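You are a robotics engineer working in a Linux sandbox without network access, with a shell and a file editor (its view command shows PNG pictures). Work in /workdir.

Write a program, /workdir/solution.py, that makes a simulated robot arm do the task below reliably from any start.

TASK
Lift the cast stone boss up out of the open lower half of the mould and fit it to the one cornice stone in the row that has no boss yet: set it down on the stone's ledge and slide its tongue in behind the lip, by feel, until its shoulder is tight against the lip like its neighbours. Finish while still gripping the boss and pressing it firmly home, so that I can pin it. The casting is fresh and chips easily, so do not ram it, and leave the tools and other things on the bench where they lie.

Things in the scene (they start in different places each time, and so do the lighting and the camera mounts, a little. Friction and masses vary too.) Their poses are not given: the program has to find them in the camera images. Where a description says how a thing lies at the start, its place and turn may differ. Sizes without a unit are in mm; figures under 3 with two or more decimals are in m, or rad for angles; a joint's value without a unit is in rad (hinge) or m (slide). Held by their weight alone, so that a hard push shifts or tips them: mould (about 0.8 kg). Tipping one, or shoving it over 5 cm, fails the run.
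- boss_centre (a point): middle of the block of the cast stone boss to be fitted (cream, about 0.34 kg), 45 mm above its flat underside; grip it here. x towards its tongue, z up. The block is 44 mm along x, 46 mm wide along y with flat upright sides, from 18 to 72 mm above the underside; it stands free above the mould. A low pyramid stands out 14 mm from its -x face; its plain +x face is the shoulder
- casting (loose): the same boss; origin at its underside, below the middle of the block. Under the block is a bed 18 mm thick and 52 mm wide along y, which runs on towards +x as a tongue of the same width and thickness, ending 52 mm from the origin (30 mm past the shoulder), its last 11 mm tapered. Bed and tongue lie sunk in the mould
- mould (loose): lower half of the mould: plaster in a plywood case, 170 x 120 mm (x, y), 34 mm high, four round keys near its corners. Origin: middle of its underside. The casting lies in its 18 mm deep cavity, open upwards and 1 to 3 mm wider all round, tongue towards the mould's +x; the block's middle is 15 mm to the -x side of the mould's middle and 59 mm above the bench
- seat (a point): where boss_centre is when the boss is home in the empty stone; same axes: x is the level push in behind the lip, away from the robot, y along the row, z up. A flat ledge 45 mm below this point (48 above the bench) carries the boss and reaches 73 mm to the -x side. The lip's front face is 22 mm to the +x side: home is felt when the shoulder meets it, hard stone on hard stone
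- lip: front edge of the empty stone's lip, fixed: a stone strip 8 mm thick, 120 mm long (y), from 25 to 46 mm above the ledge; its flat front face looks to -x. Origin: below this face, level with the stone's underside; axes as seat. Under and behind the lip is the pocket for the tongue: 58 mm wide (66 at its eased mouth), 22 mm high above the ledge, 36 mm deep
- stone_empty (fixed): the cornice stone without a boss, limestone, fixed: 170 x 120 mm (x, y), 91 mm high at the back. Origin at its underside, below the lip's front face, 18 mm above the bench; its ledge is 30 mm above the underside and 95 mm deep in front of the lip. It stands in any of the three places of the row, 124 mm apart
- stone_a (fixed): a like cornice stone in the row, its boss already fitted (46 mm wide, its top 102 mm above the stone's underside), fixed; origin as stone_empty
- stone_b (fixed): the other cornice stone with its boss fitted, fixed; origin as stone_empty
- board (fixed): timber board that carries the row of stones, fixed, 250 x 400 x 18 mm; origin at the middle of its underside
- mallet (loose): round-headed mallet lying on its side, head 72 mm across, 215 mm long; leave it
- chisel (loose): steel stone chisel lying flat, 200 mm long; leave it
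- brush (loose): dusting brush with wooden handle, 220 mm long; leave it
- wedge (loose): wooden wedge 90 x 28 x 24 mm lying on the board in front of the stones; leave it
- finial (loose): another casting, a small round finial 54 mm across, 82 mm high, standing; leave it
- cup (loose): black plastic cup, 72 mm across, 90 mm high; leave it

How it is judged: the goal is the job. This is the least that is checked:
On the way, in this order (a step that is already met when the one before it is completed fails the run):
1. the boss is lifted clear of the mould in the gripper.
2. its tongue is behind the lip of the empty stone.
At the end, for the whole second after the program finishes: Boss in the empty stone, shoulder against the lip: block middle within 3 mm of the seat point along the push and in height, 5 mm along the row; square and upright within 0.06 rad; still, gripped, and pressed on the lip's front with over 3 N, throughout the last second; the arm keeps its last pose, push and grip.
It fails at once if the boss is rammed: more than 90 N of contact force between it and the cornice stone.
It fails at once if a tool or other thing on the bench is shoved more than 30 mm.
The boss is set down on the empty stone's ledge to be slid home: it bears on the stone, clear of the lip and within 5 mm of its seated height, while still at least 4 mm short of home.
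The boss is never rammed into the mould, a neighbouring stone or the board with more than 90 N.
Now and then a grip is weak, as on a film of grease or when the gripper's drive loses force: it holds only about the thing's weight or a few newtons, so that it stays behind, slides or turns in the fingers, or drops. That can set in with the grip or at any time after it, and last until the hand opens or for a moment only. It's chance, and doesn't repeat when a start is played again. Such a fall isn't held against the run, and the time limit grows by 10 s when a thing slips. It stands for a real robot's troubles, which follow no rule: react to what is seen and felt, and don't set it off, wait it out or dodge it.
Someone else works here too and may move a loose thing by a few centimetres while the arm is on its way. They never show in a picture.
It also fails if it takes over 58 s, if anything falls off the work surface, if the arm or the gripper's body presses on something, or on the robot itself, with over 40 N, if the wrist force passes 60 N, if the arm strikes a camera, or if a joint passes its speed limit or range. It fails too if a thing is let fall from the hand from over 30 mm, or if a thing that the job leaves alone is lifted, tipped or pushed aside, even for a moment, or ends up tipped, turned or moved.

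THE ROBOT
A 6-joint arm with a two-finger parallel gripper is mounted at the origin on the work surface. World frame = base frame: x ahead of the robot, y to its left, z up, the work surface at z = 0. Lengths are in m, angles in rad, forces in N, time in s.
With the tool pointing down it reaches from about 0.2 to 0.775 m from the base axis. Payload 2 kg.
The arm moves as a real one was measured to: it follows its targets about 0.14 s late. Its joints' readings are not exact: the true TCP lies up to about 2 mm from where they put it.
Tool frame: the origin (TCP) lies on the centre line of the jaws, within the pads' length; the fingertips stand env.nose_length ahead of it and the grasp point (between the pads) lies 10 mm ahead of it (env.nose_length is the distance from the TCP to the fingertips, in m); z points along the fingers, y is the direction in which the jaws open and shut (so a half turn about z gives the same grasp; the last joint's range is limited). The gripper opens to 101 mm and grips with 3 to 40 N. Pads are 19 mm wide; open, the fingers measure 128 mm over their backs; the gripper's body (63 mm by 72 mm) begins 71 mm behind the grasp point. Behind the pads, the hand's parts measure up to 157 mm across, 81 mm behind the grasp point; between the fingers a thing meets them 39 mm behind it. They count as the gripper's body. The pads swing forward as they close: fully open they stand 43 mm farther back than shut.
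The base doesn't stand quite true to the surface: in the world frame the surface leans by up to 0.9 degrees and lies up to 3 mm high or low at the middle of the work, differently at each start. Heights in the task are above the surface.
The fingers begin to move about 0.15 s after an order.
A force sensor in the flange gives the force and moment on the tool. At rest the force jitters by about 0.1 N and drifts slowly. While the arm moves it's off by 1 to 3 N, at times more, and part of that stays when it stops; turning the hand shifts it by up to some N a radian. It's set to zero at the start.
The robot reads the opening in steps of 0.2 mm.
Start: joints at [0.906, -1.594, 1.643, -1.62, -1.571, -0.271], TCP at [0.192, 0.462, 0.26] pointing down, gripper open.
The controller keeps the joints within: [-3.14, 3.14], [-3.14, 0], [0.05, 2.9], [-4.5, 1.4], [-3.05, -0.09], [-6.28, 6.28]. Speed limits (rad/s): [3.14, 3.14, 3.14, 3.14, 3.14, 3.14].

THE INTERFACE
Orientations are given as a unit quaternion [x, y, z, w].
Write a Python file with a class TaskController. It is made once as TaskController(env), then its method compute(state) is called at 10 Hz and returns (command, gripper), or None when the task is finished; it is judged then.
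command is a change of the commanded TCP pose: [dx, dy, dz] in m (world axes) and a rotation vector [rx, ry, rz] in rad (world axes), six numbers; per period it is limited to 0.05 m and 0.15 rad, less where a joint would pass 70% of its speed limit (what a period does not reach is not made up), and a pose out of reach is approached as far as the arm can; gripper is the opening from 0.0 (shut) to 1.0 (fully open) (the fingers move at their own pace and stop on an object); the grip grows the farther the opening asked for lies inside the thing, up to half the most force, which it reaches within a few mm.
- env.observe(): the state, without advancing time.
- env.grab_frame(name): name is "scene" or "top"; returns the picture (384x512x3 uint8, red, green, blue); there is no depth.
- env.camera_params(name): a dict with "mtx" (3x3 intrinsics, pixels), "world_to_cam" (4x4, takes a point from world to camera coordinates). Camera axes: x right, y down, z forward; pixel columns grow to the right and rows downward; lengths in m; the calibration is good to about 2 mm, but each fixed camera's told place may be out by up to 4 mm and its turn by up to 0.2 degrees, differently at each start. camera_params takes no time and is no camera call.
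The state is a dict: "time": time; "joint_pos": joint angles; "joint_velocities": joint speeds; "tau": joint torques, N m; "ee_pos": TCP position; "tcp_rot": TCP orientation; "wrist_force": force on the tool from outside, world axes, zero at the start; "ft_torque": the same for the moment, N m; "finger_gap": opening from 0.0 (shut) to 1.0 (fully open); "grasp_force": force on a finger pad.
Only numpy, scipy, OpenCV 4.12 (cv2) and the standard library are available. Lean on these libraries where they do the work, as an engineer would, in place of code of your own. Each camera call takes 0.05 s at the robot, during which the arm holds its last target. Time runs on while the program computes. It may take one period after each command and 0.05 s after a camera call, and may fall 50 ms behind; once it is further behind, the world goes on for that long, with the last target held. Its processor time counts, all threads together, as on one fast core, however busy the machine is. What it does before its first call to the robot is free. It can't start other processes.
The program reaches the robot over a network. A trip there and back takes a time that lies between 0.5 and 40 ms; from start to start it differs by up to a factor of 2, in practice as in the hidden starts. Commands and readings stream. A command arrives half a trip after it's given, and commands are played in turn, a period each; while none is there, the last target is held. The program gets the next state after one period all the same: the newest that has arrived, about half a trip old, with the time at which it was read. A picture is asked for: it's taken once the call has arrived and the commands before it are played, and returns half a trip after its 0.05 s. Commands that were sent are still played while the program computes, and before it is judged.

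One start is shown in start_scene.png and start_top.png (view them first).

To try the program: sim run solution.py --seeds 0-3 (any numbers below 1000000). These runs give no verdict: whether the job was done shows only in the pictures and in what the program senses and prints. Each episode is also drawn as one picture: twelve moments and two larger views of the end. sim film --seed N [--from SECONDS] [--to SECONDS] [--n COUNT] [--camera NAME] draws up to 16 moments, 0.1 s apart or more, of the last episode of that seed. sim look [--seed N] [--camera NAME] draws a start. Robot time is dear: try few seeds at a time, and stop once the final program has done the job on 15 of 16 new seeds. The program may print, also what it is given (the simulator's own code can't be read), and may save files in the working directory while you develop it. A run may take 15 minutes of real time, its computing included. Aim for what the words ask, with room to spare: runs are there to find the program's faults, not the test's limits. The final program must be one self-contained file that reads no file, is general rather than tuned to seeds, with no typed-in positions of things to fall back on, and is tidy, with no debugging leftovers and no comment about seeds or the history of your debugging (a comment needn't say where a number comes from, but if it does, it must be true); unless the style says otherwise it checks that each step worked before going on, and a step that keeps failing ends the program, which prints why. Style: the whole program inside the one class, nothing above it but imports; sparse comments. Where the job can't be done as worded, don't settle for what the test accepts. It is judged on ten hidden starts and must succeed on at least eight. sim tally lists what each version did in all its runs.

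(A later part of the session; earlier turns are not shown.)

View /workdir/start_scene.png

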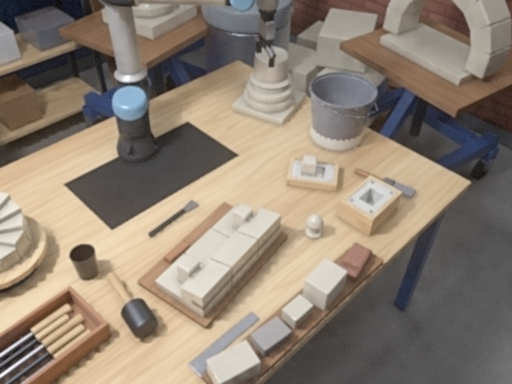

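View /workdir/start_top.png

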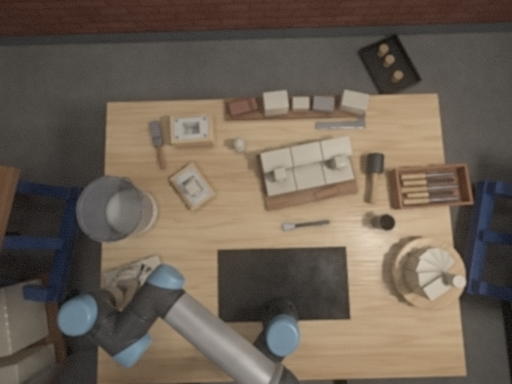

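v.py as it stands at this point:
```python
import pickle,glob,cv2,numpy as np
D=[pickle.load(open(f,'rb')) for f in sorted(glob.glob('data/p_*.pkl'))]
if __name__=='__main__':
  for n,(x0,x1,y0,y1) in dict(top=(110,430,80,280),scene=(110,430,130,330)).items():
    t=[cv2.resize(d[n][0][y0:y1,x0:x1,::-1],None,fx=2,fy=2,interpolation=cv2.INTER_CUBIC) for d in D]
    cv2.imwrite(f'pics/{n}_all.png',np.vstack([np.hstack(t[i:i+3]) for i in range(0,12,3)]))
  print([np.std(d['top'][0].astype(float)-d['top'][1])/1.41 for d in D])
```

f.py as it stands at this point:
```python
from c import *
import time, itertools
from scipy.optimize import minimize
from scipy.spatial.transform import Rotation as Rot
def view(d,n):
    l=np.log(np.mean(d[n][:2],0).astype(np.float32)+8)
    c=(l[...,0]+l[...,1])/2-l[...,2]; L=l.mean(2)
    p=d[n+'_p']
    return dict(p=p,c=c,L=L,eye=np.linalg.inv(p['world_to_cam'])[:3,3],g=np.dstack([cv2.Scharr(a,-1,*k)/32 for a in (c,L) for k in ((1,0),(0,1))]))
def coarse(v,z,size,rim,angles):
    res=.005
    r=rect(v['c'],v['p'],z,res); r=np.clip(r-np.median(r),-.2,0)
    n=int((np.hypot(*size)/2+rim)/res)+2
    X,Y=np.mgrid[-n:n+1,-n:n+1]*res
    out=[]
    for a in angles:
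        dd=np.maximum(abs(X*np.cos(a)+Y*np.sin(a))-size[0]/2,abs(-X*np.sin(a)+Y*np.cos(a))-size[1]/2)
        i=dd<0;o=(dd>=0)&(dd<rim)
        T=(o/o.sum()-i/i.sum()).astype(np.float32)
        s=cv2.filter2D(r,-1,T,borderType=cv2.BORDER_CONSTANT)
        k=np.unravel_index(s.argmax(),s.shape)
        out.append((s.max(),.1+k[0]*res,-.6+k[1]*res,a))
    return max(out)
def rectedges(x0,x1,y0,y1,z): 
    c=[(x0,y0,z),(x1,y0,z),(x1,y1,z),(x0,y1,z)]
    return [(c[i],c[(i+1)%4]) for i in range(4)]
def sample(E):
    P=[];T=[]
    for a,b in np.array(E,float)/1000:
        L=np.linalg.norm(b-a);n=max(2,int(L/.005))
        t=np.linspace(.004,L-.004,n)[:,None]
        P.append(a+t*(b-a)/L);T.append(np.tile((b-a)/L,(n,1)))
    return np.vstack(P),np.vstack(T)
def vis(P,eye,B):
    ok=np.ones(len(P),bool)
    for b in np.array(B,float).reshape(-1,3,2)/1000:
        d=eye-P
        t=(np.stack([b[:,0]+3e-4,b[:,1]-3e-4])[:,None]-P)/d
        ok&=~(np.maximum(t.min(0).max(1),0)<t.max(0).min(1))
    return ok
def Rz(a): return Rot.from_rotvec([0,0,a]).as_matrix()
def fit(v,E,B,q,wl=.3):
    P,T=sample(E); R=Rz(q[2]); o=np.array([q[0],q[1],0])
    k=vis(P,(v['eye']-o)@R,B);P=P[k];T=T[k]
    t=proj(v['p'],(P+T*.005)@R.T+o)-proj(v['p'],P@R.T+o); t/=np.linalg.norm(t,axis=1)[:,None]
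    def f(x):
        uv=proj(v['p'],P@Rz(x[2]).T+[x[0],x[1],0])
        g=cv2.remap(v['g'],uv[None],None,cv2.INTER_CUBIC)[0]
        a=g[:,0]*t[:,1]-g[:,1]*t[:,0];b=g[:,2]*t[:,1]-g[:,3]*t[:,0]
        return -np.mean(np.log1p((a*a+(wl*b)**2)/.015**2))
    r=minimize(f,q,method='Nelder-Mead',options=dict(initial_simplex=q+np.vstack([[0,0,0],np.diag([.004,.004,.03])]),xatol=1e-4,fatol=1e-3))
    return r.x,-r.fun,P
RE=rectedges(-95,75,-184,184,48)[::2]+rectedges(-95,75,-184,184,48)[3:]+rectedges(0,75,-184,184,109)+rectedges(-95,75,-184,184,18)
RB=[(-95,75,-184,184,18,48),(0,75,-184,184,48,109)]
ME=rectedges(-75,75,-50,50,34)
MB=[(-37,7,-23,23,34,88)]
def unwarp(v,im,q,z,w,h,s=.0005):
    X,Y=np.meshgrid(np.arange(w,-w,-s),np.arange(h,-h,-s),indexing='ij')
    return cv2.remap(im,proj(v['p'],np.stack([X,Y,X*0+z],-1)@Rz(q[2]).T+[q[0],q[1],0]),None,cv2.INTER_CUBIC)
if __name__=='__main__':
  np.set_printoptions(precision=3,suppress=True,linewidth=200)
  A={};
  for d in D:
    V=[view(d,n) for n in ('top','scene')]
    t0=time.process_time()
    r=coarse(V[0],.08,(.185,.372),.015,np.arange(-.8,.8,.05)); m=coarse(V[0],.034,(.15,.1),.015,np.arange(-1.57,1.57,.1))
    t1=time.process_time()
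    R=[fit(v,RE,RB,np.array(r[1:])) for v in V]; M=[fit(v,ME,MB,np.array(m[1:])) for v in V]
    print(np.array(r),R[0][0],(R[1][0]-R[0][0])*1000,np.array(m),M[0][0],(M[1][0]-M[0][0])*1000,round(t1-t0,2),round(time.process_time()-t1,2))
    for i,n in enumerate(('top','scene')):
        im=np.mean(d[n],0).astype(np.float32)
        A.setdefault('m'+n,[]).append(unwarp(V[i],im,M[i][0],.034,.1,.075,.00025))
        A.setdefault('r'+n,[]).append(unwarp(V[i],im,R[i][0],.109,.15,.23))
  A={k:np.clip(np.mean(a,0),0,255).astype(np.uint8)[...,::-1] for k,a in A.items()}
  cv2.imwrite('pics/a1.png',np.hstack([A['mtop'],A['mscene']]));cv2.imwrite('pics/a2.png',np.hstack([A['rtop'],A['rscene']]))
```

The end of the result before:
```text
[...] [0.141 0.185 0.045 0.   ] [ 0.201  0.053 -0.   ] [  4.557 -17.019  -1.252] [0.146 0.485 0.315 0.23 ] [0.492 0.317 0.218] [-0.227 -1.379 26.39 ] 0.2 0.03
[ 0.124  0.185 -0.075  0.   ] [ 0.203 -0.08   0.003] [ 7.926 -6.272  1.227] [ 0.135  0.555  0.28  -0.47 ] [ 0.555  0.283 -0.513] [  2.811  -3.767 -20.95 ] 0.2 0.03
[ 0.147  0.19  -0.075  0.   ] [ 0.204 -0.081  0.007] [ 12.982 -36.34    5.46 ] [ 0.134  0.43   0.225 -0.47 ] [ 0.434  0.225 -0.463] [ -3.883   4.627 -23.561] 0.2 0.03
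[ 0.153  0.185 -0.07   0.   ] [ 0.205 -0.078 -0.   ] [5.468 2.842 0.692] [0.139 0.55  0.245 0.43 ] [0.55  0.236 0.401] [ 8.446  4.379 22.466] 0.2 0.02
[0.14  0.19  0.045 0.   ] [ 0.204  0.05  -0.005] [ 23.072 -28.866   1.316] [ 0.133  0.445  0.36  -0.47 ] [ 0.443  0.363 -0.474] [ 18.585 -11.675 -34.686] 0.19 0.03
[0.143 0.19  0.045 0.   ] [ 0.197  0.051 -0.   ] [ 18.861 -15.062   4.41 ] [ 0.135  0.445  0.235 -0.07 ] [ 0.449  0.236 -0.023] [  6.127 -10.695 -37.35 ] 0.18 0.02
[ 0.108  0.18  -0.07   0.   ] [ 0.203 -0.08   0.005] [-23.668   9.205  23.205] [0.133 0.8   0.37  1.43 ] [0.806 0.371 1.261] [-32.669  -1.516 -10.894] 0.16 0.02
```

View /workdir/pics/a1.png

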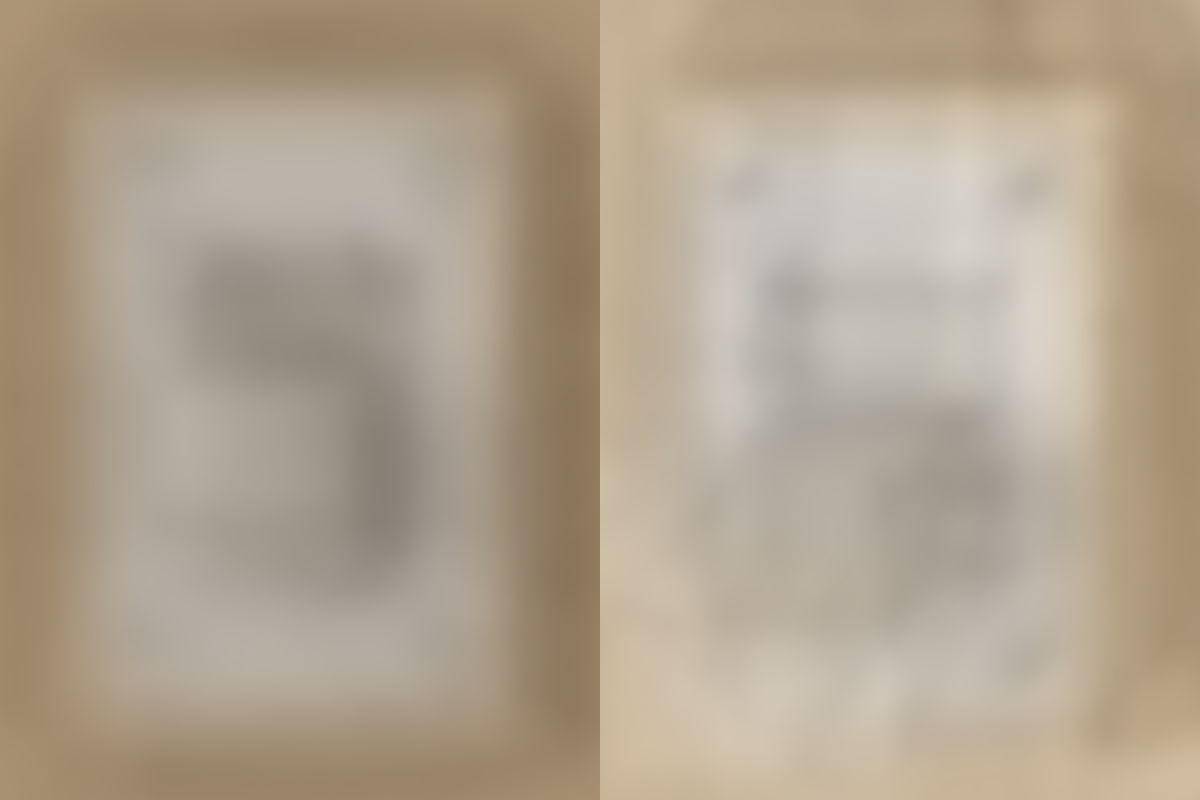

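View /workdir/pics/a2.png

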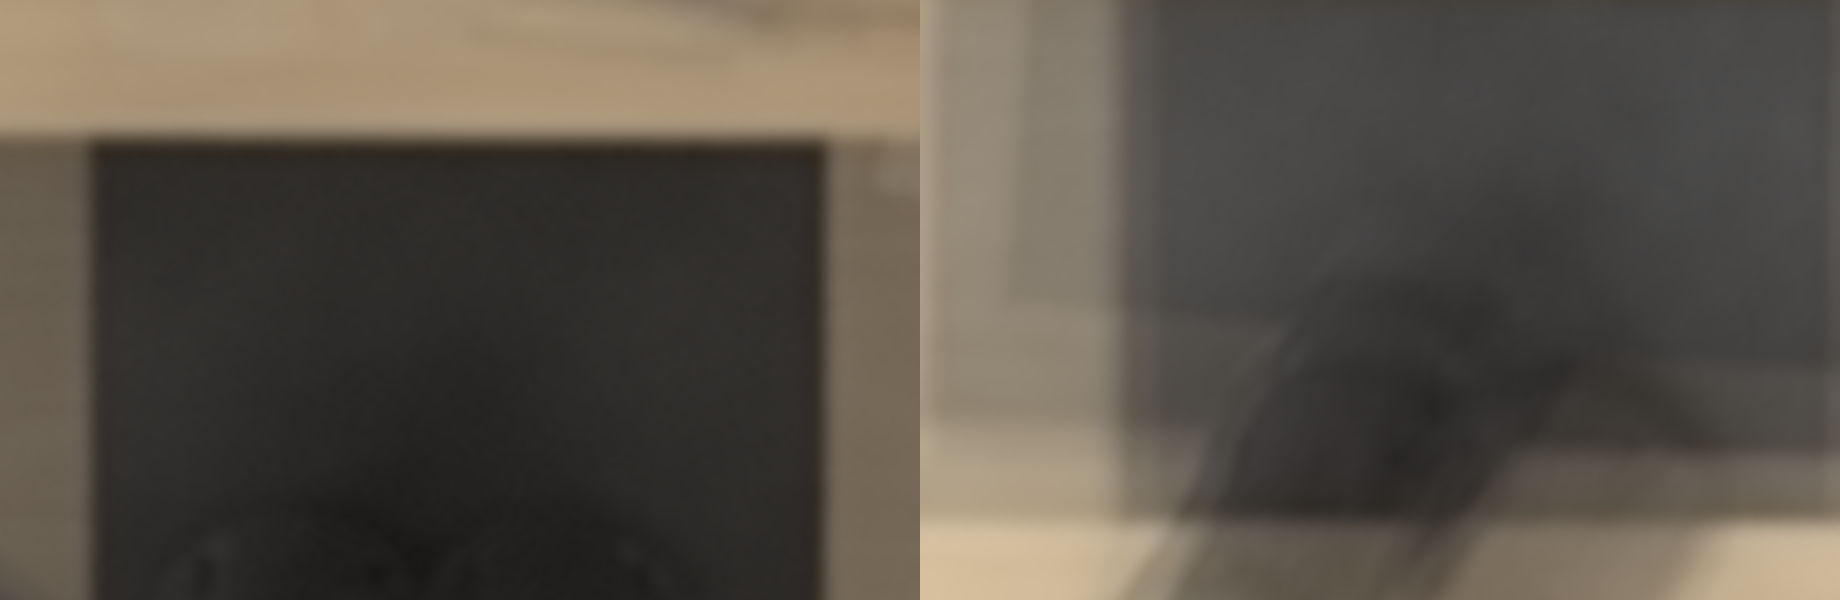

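```bash
cd /workdir; python3 - <<'E'
s=open('f.py').read()
s=s.replace("def coarse(v,z","def coarse(V,z").replace("r=rect(v['c'],v['p'],z,res); r=np.clip(r-np.median(r),-.2,0)",
"""rs=[]
    for v in V:
        c=rect(v['c'],v['p'],z,res);L=rect(v['L'],v['p'],z,res)
        rs.append(np.clip((np.median(c)-c)/.17,0,1)*np.clip((L-np.median(L)+.7)/.2,0,1))
    r=-np.min(rs,0)""").replace("coarse(V[0],","coarse(V,").replace("-75,75,-50,50","-77,77,-52,52").replace("np.array(m[1:]))","np.array(m[1:]),0)")
open('f.py','w').write(s)
E
python3 f.py
```

View /workdir/pics/a1.png

View /workdir/pics/a2.png

```text
[ 0.484  0.61  -0.175 -0.25 ] [ 0.618 -0.176 -0.289] [-1.774  0.73   2.257] [0.601 0.39  0.205 0.23 ] [0.393 0.199 0.206] [ 1.076  7.266 21.506] 0.27 0.03
[0.607 0.635 0.015 0.15 ] [0.637 0.016 0.175] [ 9.029 -6.306  0.712] [ 0.685  0.55   0.345 -0.27 ] [ 0.553  0.34  -0.312] [ 7.633 -7.256 13.25 ] 0.23 0.02
[ 0.494  0.575 -0.13  -0.15 ] [ 0.59  -0.13  -0.259] [-3.795 -0.606 11.483] [0.686 0.445 0.29  0.03 ] [ 0.445  0.294 -0.013] [ 5.72  -5.581 -1.895] 0.18 0.02
[ 0.629  0.61  -0.075  0.05 ] [ 0.599 -0.077 -0.009] [ 3.304 -1.439  2.803] [ 0.704  0.475  0.325 -0.27 ] [ 0.465  0.319 -0.285] [14.751 -5.957 32.35 ] 0.18 0.02
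[ 0.48   0.665 -0.15  -0.2  ] [ 0.669 -0.152 -0.162] [ 3.481 -6.378 13.24 ] [0.602 0.465 0.235 0.53 ] [0.464 0.227 0.521] [ 6.798  1.785 20.526] 0.18 0.02
[ 0.557  0.68  -0.145 -0.25 ] [ 0.67  -0.145 -0.262] [  4.872  -7.336 122.321] [0.684 0.48  0.32  0.23 ] [0.492 0.315 0.203] [-5.595  2.02  19.961] 0.18 0.02
[ 0.566  0.655 -0.145 -0.1  ] [ 0.644 -0.145 -0.111] [ 24.272 -10.215   1.4  ] [ 0.697  0.555  0.28  -0.57 ] [ 0.56   0.283 -0.54 ] [-2.739 -3.248  0.355] 0.18 0.02
[ 0.621  0.605 -0.15  -0.15 ] [ 0.594 -0.146 -0.188] [0.079 0.46  3.998] [ 0.756  0.43   0.225 -0.47 ] [ 0.421  0.219 -0.474] [  6.281   4.787 -11.255] 0.19 0.02
[ 0.547  0.645 -0.07   0.2  ] [ 0.657 -0.07   0.09 ] [-3.904 -0.813 -0.218] [0.682 0.55  0.245 0.33 ] [0.55  0.237 0.392] [4.712 3.952 0.36 ] 0.18 0.02
[ 0.487  0.575 -0.06   0.   ] [ 0.564 -0.061  0.092] [11.088 -4.806  0.756] [ 0.67   0.445  0.36  -0.47 ] [ 0.446  0.365 -0.476] [ 15.195 -12.234 -20.27 ] 0.18 0.02
[ 0.478  0.495 -0.1   -0.1  ] [ 0.498 -0.08  -0.289] [ -3.718 -21.429 240.574] [ 0.672  0.445  0.235 -0.07 ] [ 0.45   0.236 -0.019] [  4.796  -9.991 -37.368] 0.19 0.02
[ 0.485  0.64  -0.16  -0.2  ] [ 0.65  -0.162 -0.228] [-14.323   4.486  -0.886] [ 0.531  0.59   0.17  -0.27 ] [ 0.589  0.163 -0.27 ] [ 7.708  2.211 -8.409] 0.18 0.02
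```

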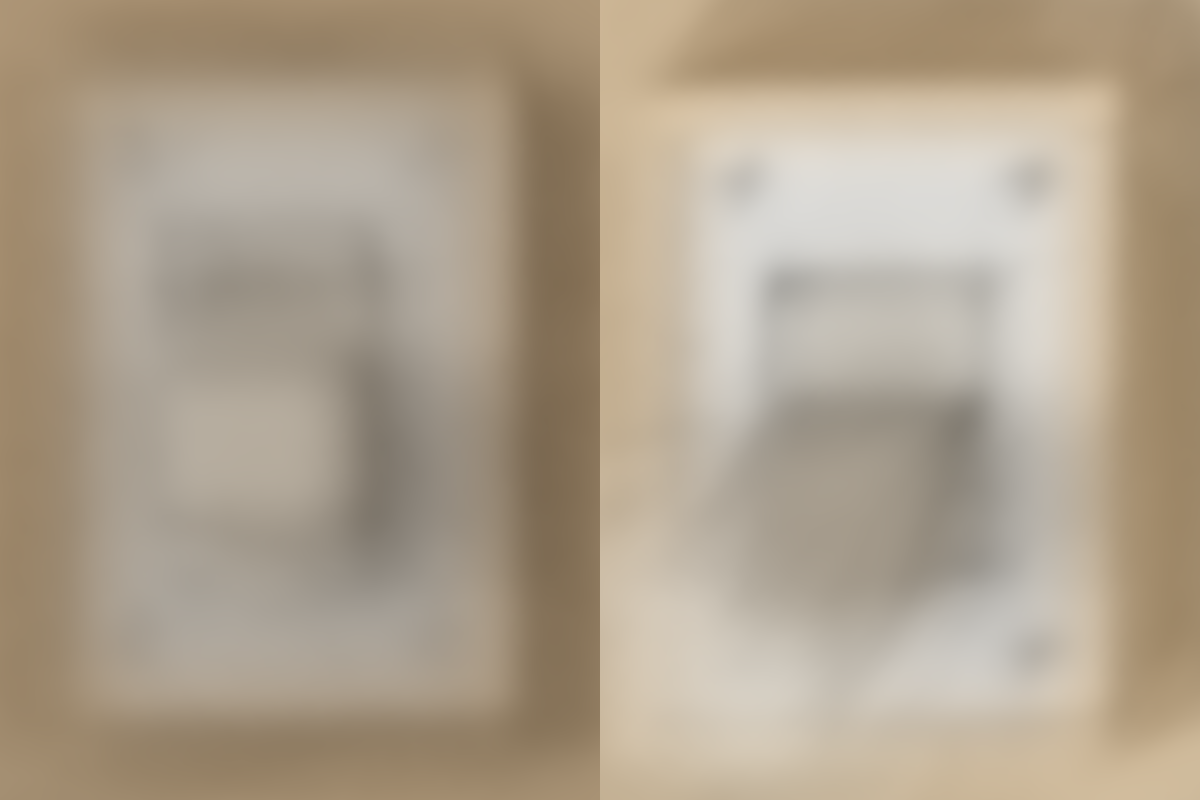

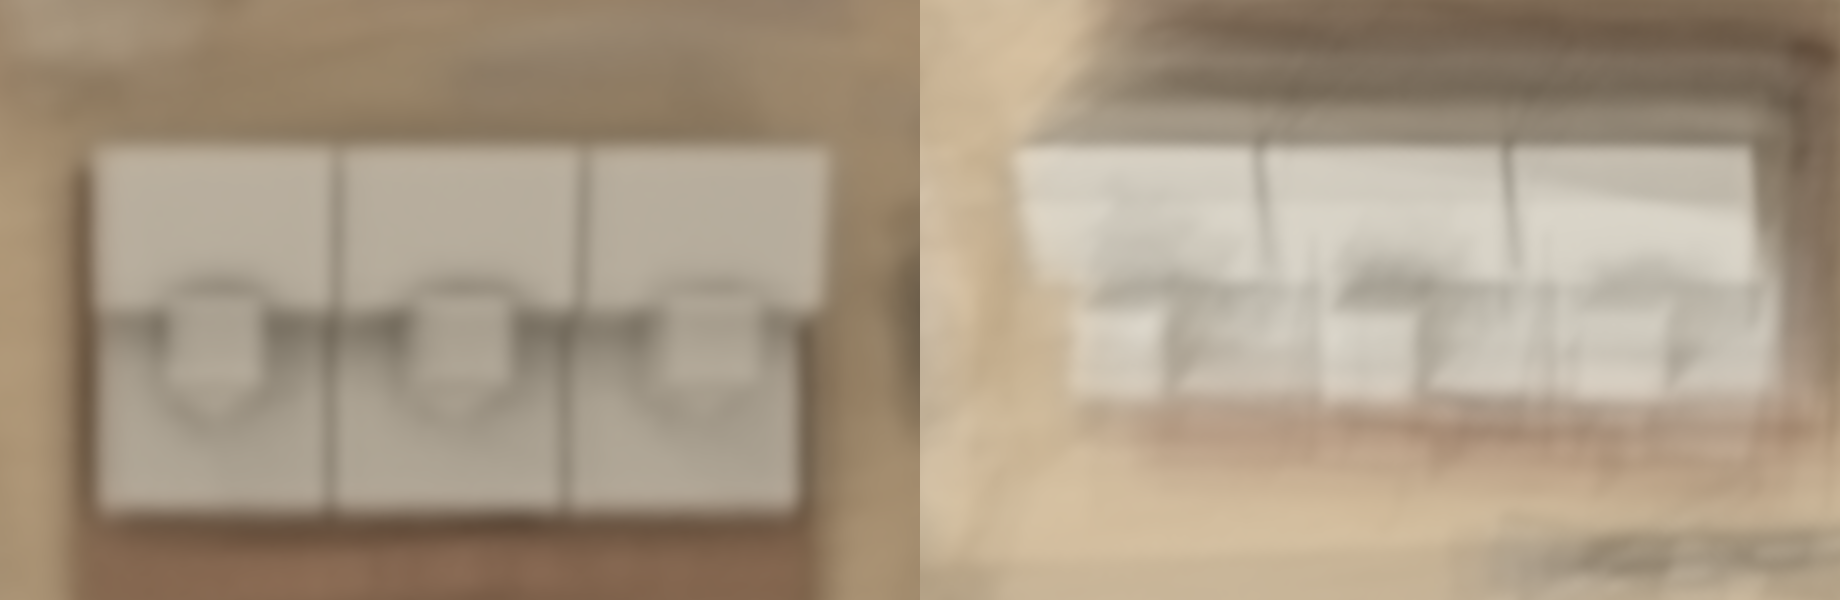

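```bash
cd /workdir; cat > r.py <<'E'
from v import *
import itertools,time
from scipy.spatial import ConvexHull
from scipy.spatial.transform import Rotation
cv2.setNumThreads(1)
np.set_printoptions(precision=3,suppress=True,linewidth=220)
def solid(pts):
    pts=np.array(pts,float)/1000
    planes=np.unique(ConvexHull(pts).equations.round(6),axis=0)
    return [(e[:3],pts[abs(pts@e[:3]+e[3])<1e-5]) for e in planes]
def box(x,y,z): return solid(list(itertools.product(x,y,z)))
def prism(prof,y): return solid([(a,b,c) for a,c in prof for b in y])
def pose(x,y,z,yaw):
    T=np.eye(4);T[:3,:3]=Rotation.from_rotvec([0,0,yaw]).as_matrix();T[:3,3]=x,y,z;return T
def placed(F,T): return [(T[:3,:3]@n,p@T[:3,:3].T+T[:3,3]) for n,p in F]
BLOCK=box((-22,22),(-23,23),(18,72))+solid([(-22,y,z) for y in(-20,20) for z in (22,68)]+[(-36,0,45)])
BOSS=BLOCK+box((-22,52),(-26,26),(0,18))
def mould(rim=12):
    return box((-85,85),(-60,60),(0,34))+box((rim-85,85-rim),(rim-60,60-rim),(34,34.2))[3:4]+box((-39,39),(-28,28),(34,34.4))[3:4]+box((-36,35),(-25,25),(34,34.6))[3:4]+placed(BLOCK,pose(-.015,0,.016,0))
def row(empty,bx=-25):
    F=box((bx-125,bx+125),(-200,200),(0,18))
    for i in(-1,0,1):
        y=(124*i-60,124*i+60)
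        F+=box((-95,75),y,(18,48))+prism([(0,48),(0,94),(75,109),(75,48)],y)
        if i!=empty:F+=placed(BOSS,pose(-.022,.124*i,.048,0))
    return F
def view(d,n):
    p=d[n+'_p'];im=np.mean(d[n][:2],0).astype(np.float32)
    P=p['mtx']@p['world_to_cam'][:3]
    return dict(im=im,P=P,eye=np.linalg.inv(p['world_to_cam'])[:3,3],back=np.linalg.inv(P[:,:3]))
def project(v,p):
    q=p@v['P'][:,:3].T+v['P'][:,3];return q[...,:2]/q[...,2:]
MIX=np.array([[.5,.5,-1],[.7,-.7,0],[.1,.1,.1]],np.float32)
def tone(im): return cv2.transform(np.log(np.maximum(im,0)+8),MIX)
S=3
def render(v,F,lo,size):
    w,h=size*S
    lab=np.zeros((h,w),np.int32);near=np.zeros((h,w),np.float32)
    for i,(n,p) in enumerate(F):
        d=n@(p[0]-v['eye'])
        if d>=0: continue
        uv=(project(v,p)-lo+.5)*S-.5
        a=np.maximum(np.floor(uv.min(0)),0).astype(int);b=np.minimum(np.ceil(uv.max(0))+1,(w,h)).astype(int)
        if (b<=a).any():continue
        m=np.zeros((b-a)[::-1],np.uint8)
        cv2.fillConvexPoly(m,cv2.convexHull(np.round((uv-a)*16).astype(np.int32)),1,8,4)
        k=n@v['back']/d
        x,y=[(np.arange(a[j],b[j])+.5)/S-.5+lo[j] for j in(0,1)]
        z=(k[0]*x+k[2]).astype(np.float32)+(k[1]*y).astype(np.float32)[:,None]
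        s=np.s_[a[1]:b[1],a[0]:b[0]]
        m=(m>0)&(z>near[s]);near[s][m]=z[m];lab[s][m]=i+1
    return lab,near
def align(v,F,T,iters=10,blur=1.0,show=None):
    T=T.copy()
    uv=project(v,np.vstack([p for n,p in placed(F,T)]))
    lo=np.maximum(uv.min(0)-7,0).astype(int);hi=np.minimum(uv.max(0)+8,(512,384)).astype(int);size=hi-lo;w,h=size
    im=v['im'][lo[1]:hi[1],lo[0]:hi[0]];seen=tone(im).reshape(-1,3)
    mask=np.zeros((h,w),np.uint8);cv2.fillConvexPoly(mask,cv2.convexHull((uv-lo).round().astype(np.int32)),1);mask=cv2.dilate(mask,np.ones((9,9),np.uint8)).ravel()>0
    cell=(np.arange(h*S)//S*w)[:,None]+np.arange(w*S)//S
    U,V=np.meshgrid(np.arange(w)+lo[0],np.arange(h)+lo[1]);rays=np.dstack([U,V,np.ones_like(U)]).reshape(-1,3)[mask]@v['back'].T
    wt=np.ones(mask.sum(),np.float32);obs=im.reshape(-1,3)[mask]
    for it in range(iters):
        lab,near=render(v,placed(F,T),lo,size)
        used=np.bincount(lab.ravel())>0;n=used.sum();lab=(np.cumsum(used)-1)[lab]
        C=np.bincount((cell*n+lab).ravel(),minlength=w*h*n).reshape(h,w,n).astype(np.float32)/S**2
        C=cv2.GaussianBlur(C,(7,7),blur).reshape(-1,n);A=C[mask]
        Aw=A*wt[:,None]
        col=np.linalg.solve(Aw.T@A+.02*np.eye(n),Aw.T@obs+.02*obs.mean(0)).astype(np.float32)
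        pic=(C@col).reshape(h,w,3);t=tone(pic)
        e=(seen-t.reshape(-1,3))[mask];e2=(e*e).sum(1)/.025**2
        wt=1/(1+e2);cost=np.log1p(e2).mean()
        gy,gx=[g.reshape(-1,3)[mask] for g in np.gradient(t,axis=(0,1))]
        inv=cv2.dilate(near[1::S,1::S],np.ones((5,5),np.uint8)).ravel()[mask];ok=inv>0
        X=v['eye']+rays[ok]/inv[ok,None];u0=project(v,X)
        J=[]
        for dX in([1,0,0],[0,1,0],np.cross([0,0,1],X-T[:3,3])):
            f=(project(v,X+1e-4*np.array(dX))-u0)/1e-4
            J.append(-(gx[ok]*f[:,:1]+gy[ok]*f[:,1:]).ravel())
        J=np.array(J);Jw=J*np.repeat(wt[ok],3)
        s=np.linalg.solve(Jw@J.T,Jw@e[ok].ravel())*1.5
        T[:3,:3]=Rotation.from_rotvec([0,0,s[2]]).as_matrix()@T[:3,:3];T[:2,3]+=s[:2]
        if abs(s[:2]).max()<1.5e-4 and abs(s[2])<.002:break
    if show is not None: show.append((im,pic))
    return T,cost,it
def coarse(V,z,size,rim,angles):
    res=.006
    X,Y=np.meshgrid(np.arange(.1,.85,res),np.arange(-.6,.6,res),indexing='ij');G=np.dstack([X,Y,X*0+z])
    rs=[]
    for v in V:
        t=cv2.remap(tone(v['im']),project(v,G).astype(np.float32),None,cv2.INTER_LINEAR);t-=np.median(t,(0,1))
        rs.append(np.clip(-t[...,0]/.17,0,1)*np.clip((t[...,2]+.21)/.06,0,1))
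    r=np.min(rs,0)
    n=int((np.hypot(*size)/2+rim)/res)+2
    X,Y=np.mgrid[-n:n+1,-n:n+1]*res
    out=[]
    for a in angles:
        dd=np.maximum(abs(X*np.cos(a)+Y*np.sin(a))-size[0]/2,abs(-X*np.sin(a)+Y*np.cos(a))-size[1]/2)
        i=dd<0;o=(dd>=0)&(dd<rim)
        s=cv2.filter2D(r,-1,(i/i.sum()-o/o.sum()).astype(np.float32),borderType=cv2.BORDER_CONSTANT)
        k=np.unravel_index(s.argmax(),s.shape)
        out.append((s.max(),*G[k][:2],a))
    return max(out)
def q(T): return np.array([T[0,3],T[1,3],np.arctan2(T[1,0],T[0,0])])
def sheet(show,name,s,cols,W,H):
    t=[]
    for im,pic in show:
        for a in(im,pic):
            c=np.zeros((H,W,3),np.float32);c[:a.shape[0],:a.shape[1]]=a[:H,:W]
            t.append(np.clip(cv2.resize(c,None,fx=s,fy=s,interpolation=cv2.INTER_CUBIC),0,255).astype(np.uint8)[...,::-1])
    cv2.imwrite(name,np.vstack([np.hstack(t[i:i+cols]) for i in range(0,len(t),cols)]))
if __name__=='__main__':
  sr=[];sm=[];res=[]
  for d in D:
    V=[view(d,n) for n in('top','scene')]
    t0=time.process_time()
    r=coarse(V,.08,(.18,.372),.018,np.arange(-.8,.8,.08)); m=coarse(V,.034,(.146,.096),.015,np.arange(-1.57,1.57,.13))
    t1=time.process_time()
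    R=[align(v,row(9),pose(r[1],r[2],0,r[3]),15,show=sr) for v in V];M=[align(v,mould(),pose(m[1],m[2],0,m[3]),15,show=sm) for v in V]
    t2=time.process_time()
    print(q(R[0][0]),(q(R[1][0])-q(R[0][0]))*1000,[a[2] for a in R],q(M[0][0]),(q(M[1][0])-q(M[0][0]))*1000,[a[2] for a in M],round(t1-t0,2),round(t2-t1,2))
    print('   ',np.array([[align(v,row(e),a[0],2)[1] for e in(-1,0,1)] for v,a in zip(V,R)]).ravel(),np.array([[align(v,mould(),a[0]@pose(0,0,0,e),2)[1] for e in(0,np.pi)] for v,a in zip(V,M)]).ravel())
    res.append((V,R,M))
  pickle.dump(res,open('data/res.pk','wb'))
  sheet(sr[:8],'pics/a2.png',3,4,155,125);sheet(sm[:12],'pics/a1.png',4,6,70,62)
E
OPENBLAS_NUM_THREADS=1 python3 r.py
```

View /workdir/pics/a1.png

View /workdir/pics/a2.png

```text
[ 0.618 -0.176 -0.297] [ 0.131  0.708 11.545] [14, 8] [0.394 0.202 0.239] [-5.609  5.941 -0.376] [4, 4] 0.09 0.42
    [0.703 0.692 0.675 1.035 1.032 0.972] [1.128 1.164 1.024 1.239]
[0.637 0.016 0.169] [ 3.188 -7.319 -4.806] [9, 14] [ 0.548  0.348 -0.306] [ 9.317 -6.456 -5.377] [2, 6] 0.09 0.44
    [0.686 0.656 0.679 1.493 1.445 1.506] [0.647 0.745 1.415 1.598]
[ 0.589 -0.13  -0.257] [-0.52  -1.535  9.47 ] [7, 10] [0.451 0.287 0.013] [-6.782  5.971  4.095] [10, 2] 0.09 0.34
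    [0.663 0.701 0.74  1.067 1.138 1.143] [0.996 1.076 1.079 1.253]
[ 0.599 -0.077 -0.006] [ 3.585 -1.28   2.55 ] [12, 7] [ 0.474  0.322 -0.282] [ 3.826 -2.371  4.942] [5, 4] 0.08 0.3
    [0.989 0.995 0.95  0.856 0.851 0.794] [1.131 1.238 1.038 1.176]
[ 0.667 -0.153 -0.163] [-2.445 -3.261 79.113] [11, 14] [0.464 0.234 0.528] [ 0.214 -2.681  2.008] [3, 4] 0.08 0.44
    [0.634 0.655 0.679 1.703 1.728 1.731] [0.807 0.877 0.875 1.13 ]
[ 0.671 -0.146 -0.257] [-3.442  0.009 -4.269] [6, 14] [0.485 0.315 0.229] [-4.757  4.394 -6.795] [4, 6] 0.09 0.4
    [0.719 0.697 0.729 1.159 1.056 1.101] [0.696 0.8   0.791 1.019]
[ 0.645 -0.147 -0.107] [-2.375 -2.433 -1.697] [6, 14] [ 0.555  0.282 -0.524] [-2.951 -0.593 -3.311] [3, 3] 0.09 0.38
    [0.555 0.588 0.588 1.013 1.064 1.056] [0.716 0.715 0.629 0.81 ]
[ 0.593 -0.147 -0.185] [1.31  0.554 8.628] [14, 12] [ 0.431  0.222 -0.467] [ -2.034   6.238 -12.675] [4, 4] 0.1 0.55
    [1.118 1.093 1.112 0.903 0.864 0.946] [1.119 1.202 0.782 0.873]
[ 0.655 -0.072  0.086] [-13.102  -1.497   2.773] [13, 14] [0.55  0.244 0.396] [ -2.274   0.328 -24.318] [3, 3] 0.09 0.44
    [0.605 0.636 0.625 1.657 1.677 1.68 ] [0.768 0.85  0.996 1.383]
[ 0.567 -0.062  0.094] [ 9.505 -3.904 -1.928] [6, 7] [ 0.442  0.362 -0.487] [13.26  -7.714 -6.912] [3, 5] 0.09 0.25
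    [0.847 0.771 0.754 0.986 0.98  0.924] [0.839 0.871 0.687 0.829]
[ 0.495 -0.092 -0.288] [-1.046 -8.335 65.68 ] [12, 14] [ 0.443  0.235 -0.021] [ 5.134 -9.089 -2.37 ] [2, 6] 0.09 0.42
    [0.748 0.763 0.751 1.584 1.618 1.59 ] [0.965 0.971 0.948 1.054]
[ 0.648 -0.162 -0.22 ] [ 1.156 -1.781 61.122] [11, 14] [ 0.585  0.17  -0.269] [  7.066   2.753 -13.192] [4, 3] 0.1 0.48
    [0.536 0.566 0.567 1.395 1.421 1.41 ] [0.764 0.811 0.642 0.833]
```

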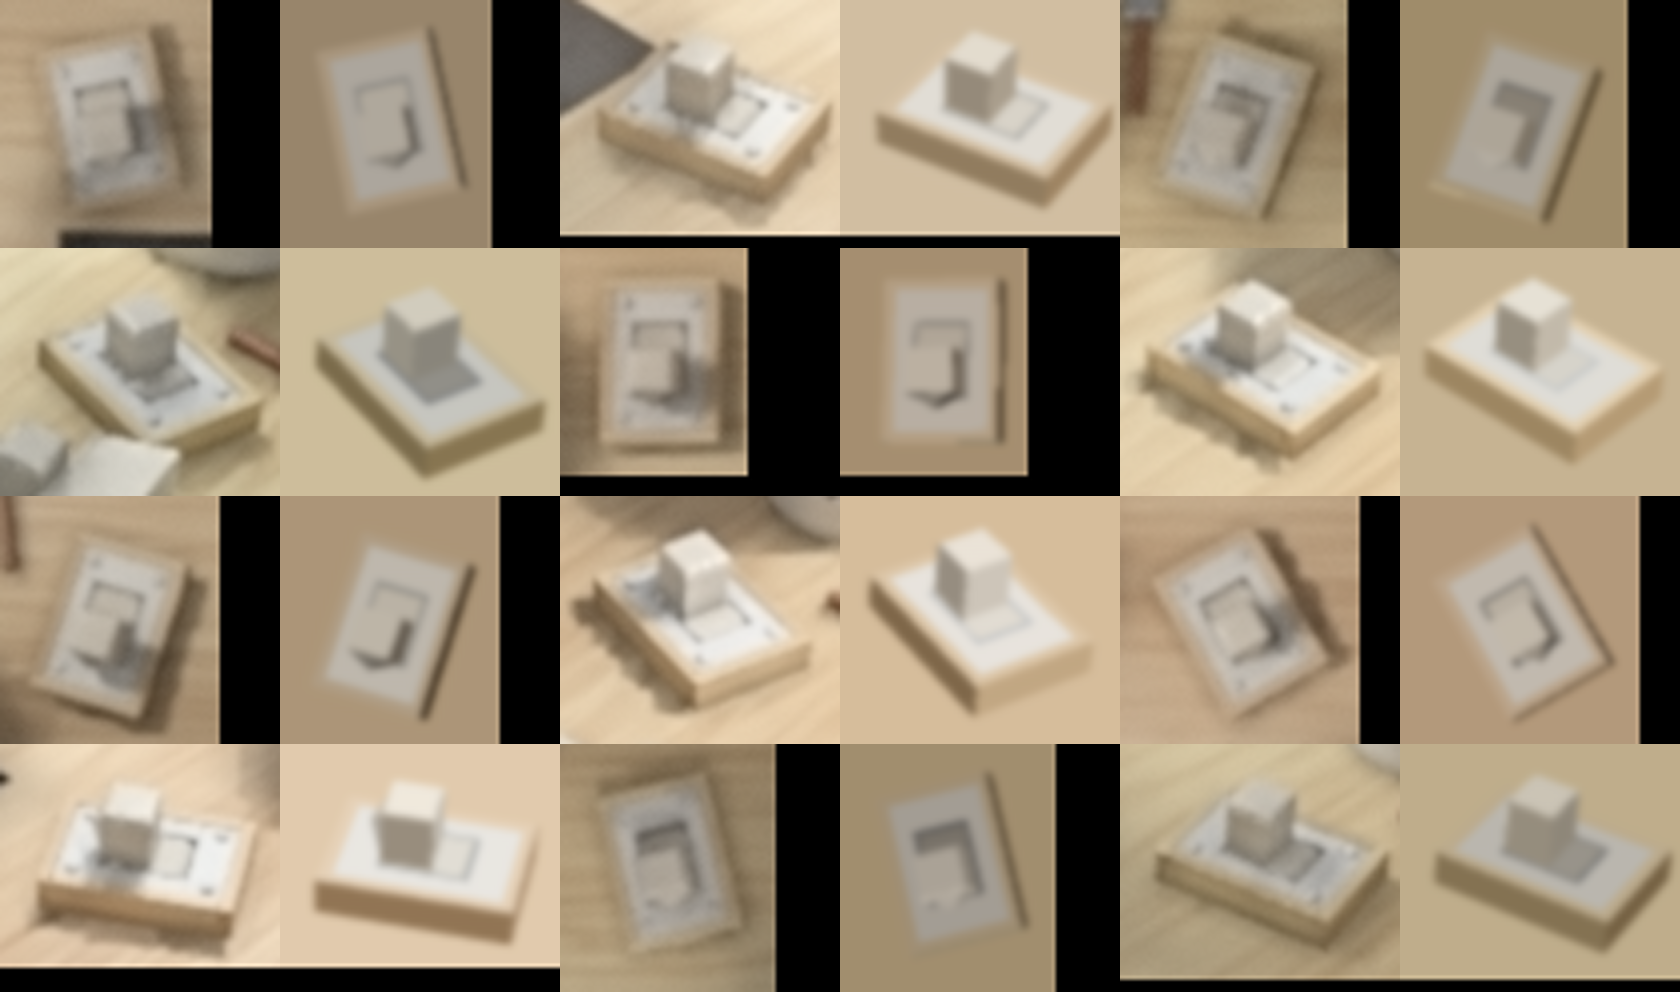

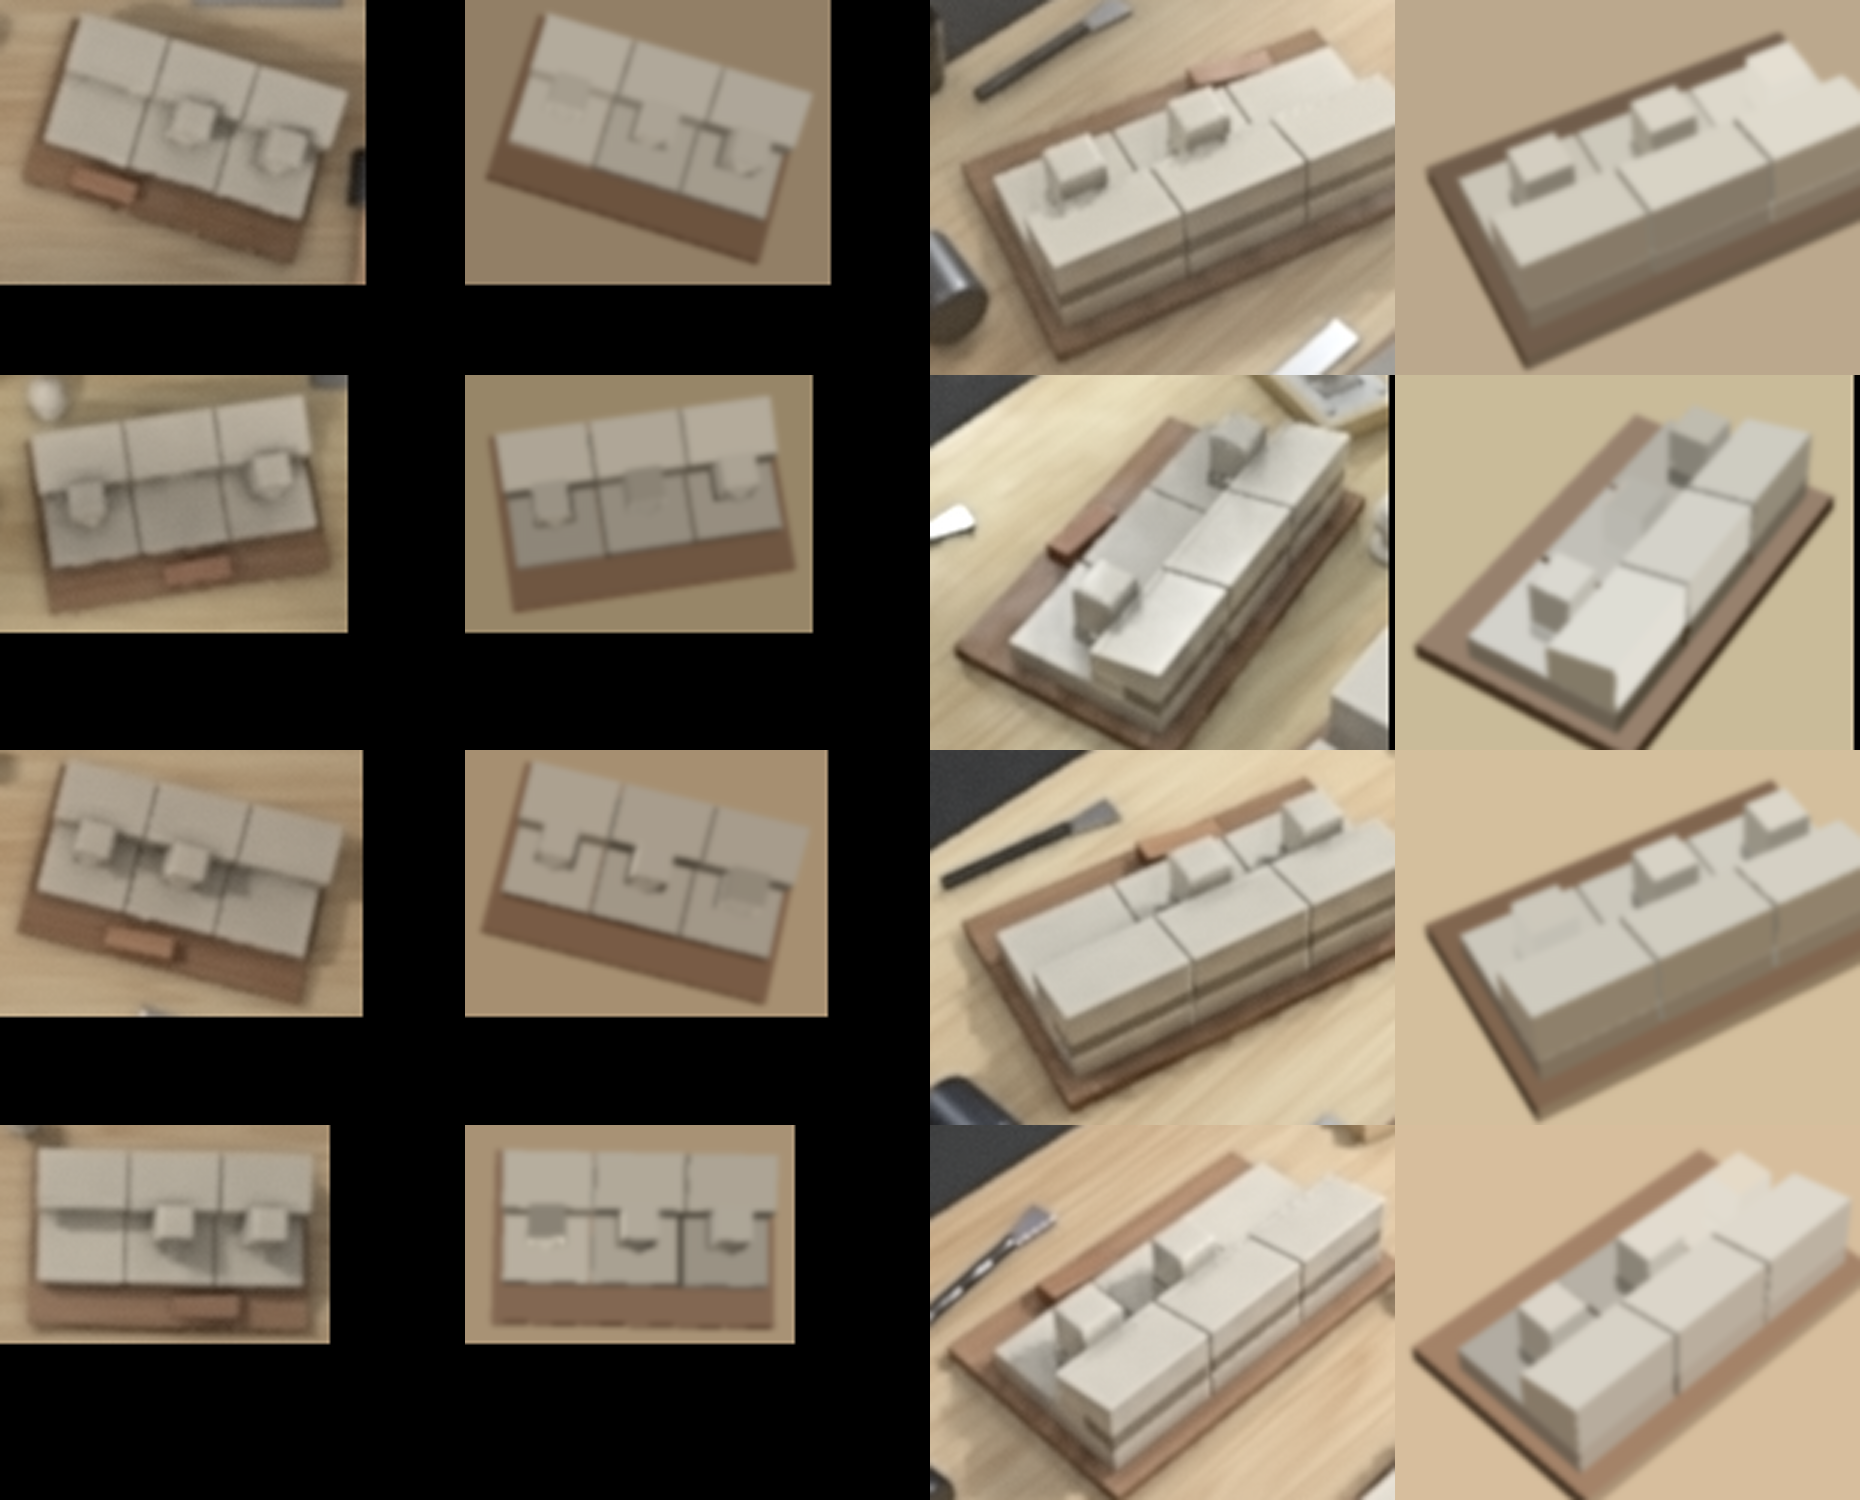

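```bash
cd /workdir; cat > t.py <<'E'
from r import *
res=pickle.load(open('data/res.pk','rb'))
EM=[1,0,-1,1,-1,0,-1,0,-1,1,-1,-1]
def row2(empty,bx=-30,g0=48,g1=62,gx=44,flat=0,zf=94,zb=109,gap=60):
    F=box((bx-125,bx+125),(-200,200),(0,18))
    for i in(-1,0,1):
        y=(124*i-gap,124*i+gap)
        F+=box((-95,75),y,(18,g0))+box((0,gx),y,(48,g1))+prism([(0,g1),(0,zf),(75,zb),(75,g1)],y)
        if i!=empty:F+=placed(BOSS,pose(-.022,.124*i,.048,0))
    return F
def ev(blur=1.,**k):
    c=[];dq=[]
    for (V,R,M),e in zip(res,EM):
        F=row2(e,**k);a=align(V[0],F,R[0][0],6,blur);b=align(V[1],F,a[0],12,blur);c.append((a[1],b[1]));dq.append(q(b[0])-q(a[0]))
    print(blur,k,np.mean(c,0),np.mean(dq,0)*1e3,np.std(dq,0)*1e3,flush=True)
def evm(blur=1.,**k):
    c=[];dq=[]
    for (V,R,M) in res:
        F=mould(**k);a=align(V[0],F,M[0][0],6,blur);b=align(V[1],F,M[1][0],6,blur);c.append((a[1],b[1]));dq.append(q(b[0])-q(a[0]))
    print(blur,k,np.mean(c,0),np.mean(dq,0)*1e3,np.std(dq,0)*1e3,flush=True)
for r in(8,10,12,14):evm(rim=r)
for b in(.7,.85,1.15):evm(b,rim=10)
for bx in(-20,-25,-30,-35):ev(bx=bx)
for g in(56,70,76):ev(g1=g)
ev(gap=59);ev(zf=97);ev(zf=91);ev(zb=106);ev(.85)
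E
OPENBLAS_NUM_THREADS=1 python3 t.py
```

```text
1.0 {'rim': 8} [0.988 0.966] [ 1.289 -0.086 -4.896] [ 6.074  5.408 10.538]
1.0 {'rim': 10} [0.931 0.923] [ 1.293 -0.143 -5.755] [6.112 5.373 8.866]
1.0 {'rim': 12} [0.879 0.902] [ 1.24  -0.245 -5.303] [6.169 5.4   8.074]
1.0 {'rim': 14} [0.855 0.871] [ 1.268 -0.156 -3.119] [6.19  5.401 9.041]
0.7 {'rim': 10} [0.987 0.973] [ 1.152 -0.238 -4.995] [6.143 5.283 7.763]
0.85 {'rim': 10} [0.959 0.937] [ 1.255 -0.133 -5.405] [6.102 5.336 7.695]
1.15 {'rim': 10} [0.902 0.91 ] [ 1.334 -0.144 -6.177] [ 6.082  5.403 10.131]
1.0 {'bx': -20} [0.76 1.11] [ 3.001 -2.518  3.482] [4.462 3.296 5.14 ]
1.0 {'bx': -25} [0.699 1.123] [ 2.476 -2.486  2.623] [4.242 3.344 5.826]
1.0 {'bx': -30} [0.685 1.076] [ 2.908 -2.446  3.651] [4.714 3.314 6.291]
1.0 {'bx': -35} [0.701 1.127] [ 4.009 -2.572  3.466] [4.214 3.145 5.396]
1.0 {'g1': 56} [0.688 1.047] [ 2.971 -2.475  3.532] [4.738 3.324 6.258]
1.0 {'g1': 70} [0.689 1.111] [ 2.939 -2.42   3.74 ] [4.699 3.331 6.029]
1.0 {'g1': 76} [0.69 1.15] [ 3.01  -2.439  3.713] [4.617 3.34  6.151]
1.0 {'gap': 59} [0.691 1.087] [ 2.915 -2.725  3.465] [4.703 3.251 6.474]
1.0 {'zf': 97} [0.688 1.083] [ 2.977 -2.667  2.95 ] [4.695 3.329 6.621]
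1.0 {'zf': 91} [0.69  1.066] [ 2.825 -2.186  4.244] [4.712 3.289 6.088]
1.0 {'zb': 106} [0.685 1.078] [ 1.726 -1.956  4.709] [4.854 3.34  6.998]
0.85 {} [0.694 1.086] [ 2.949 -2.438  3.551] [4.72  3.305 6.076]
```

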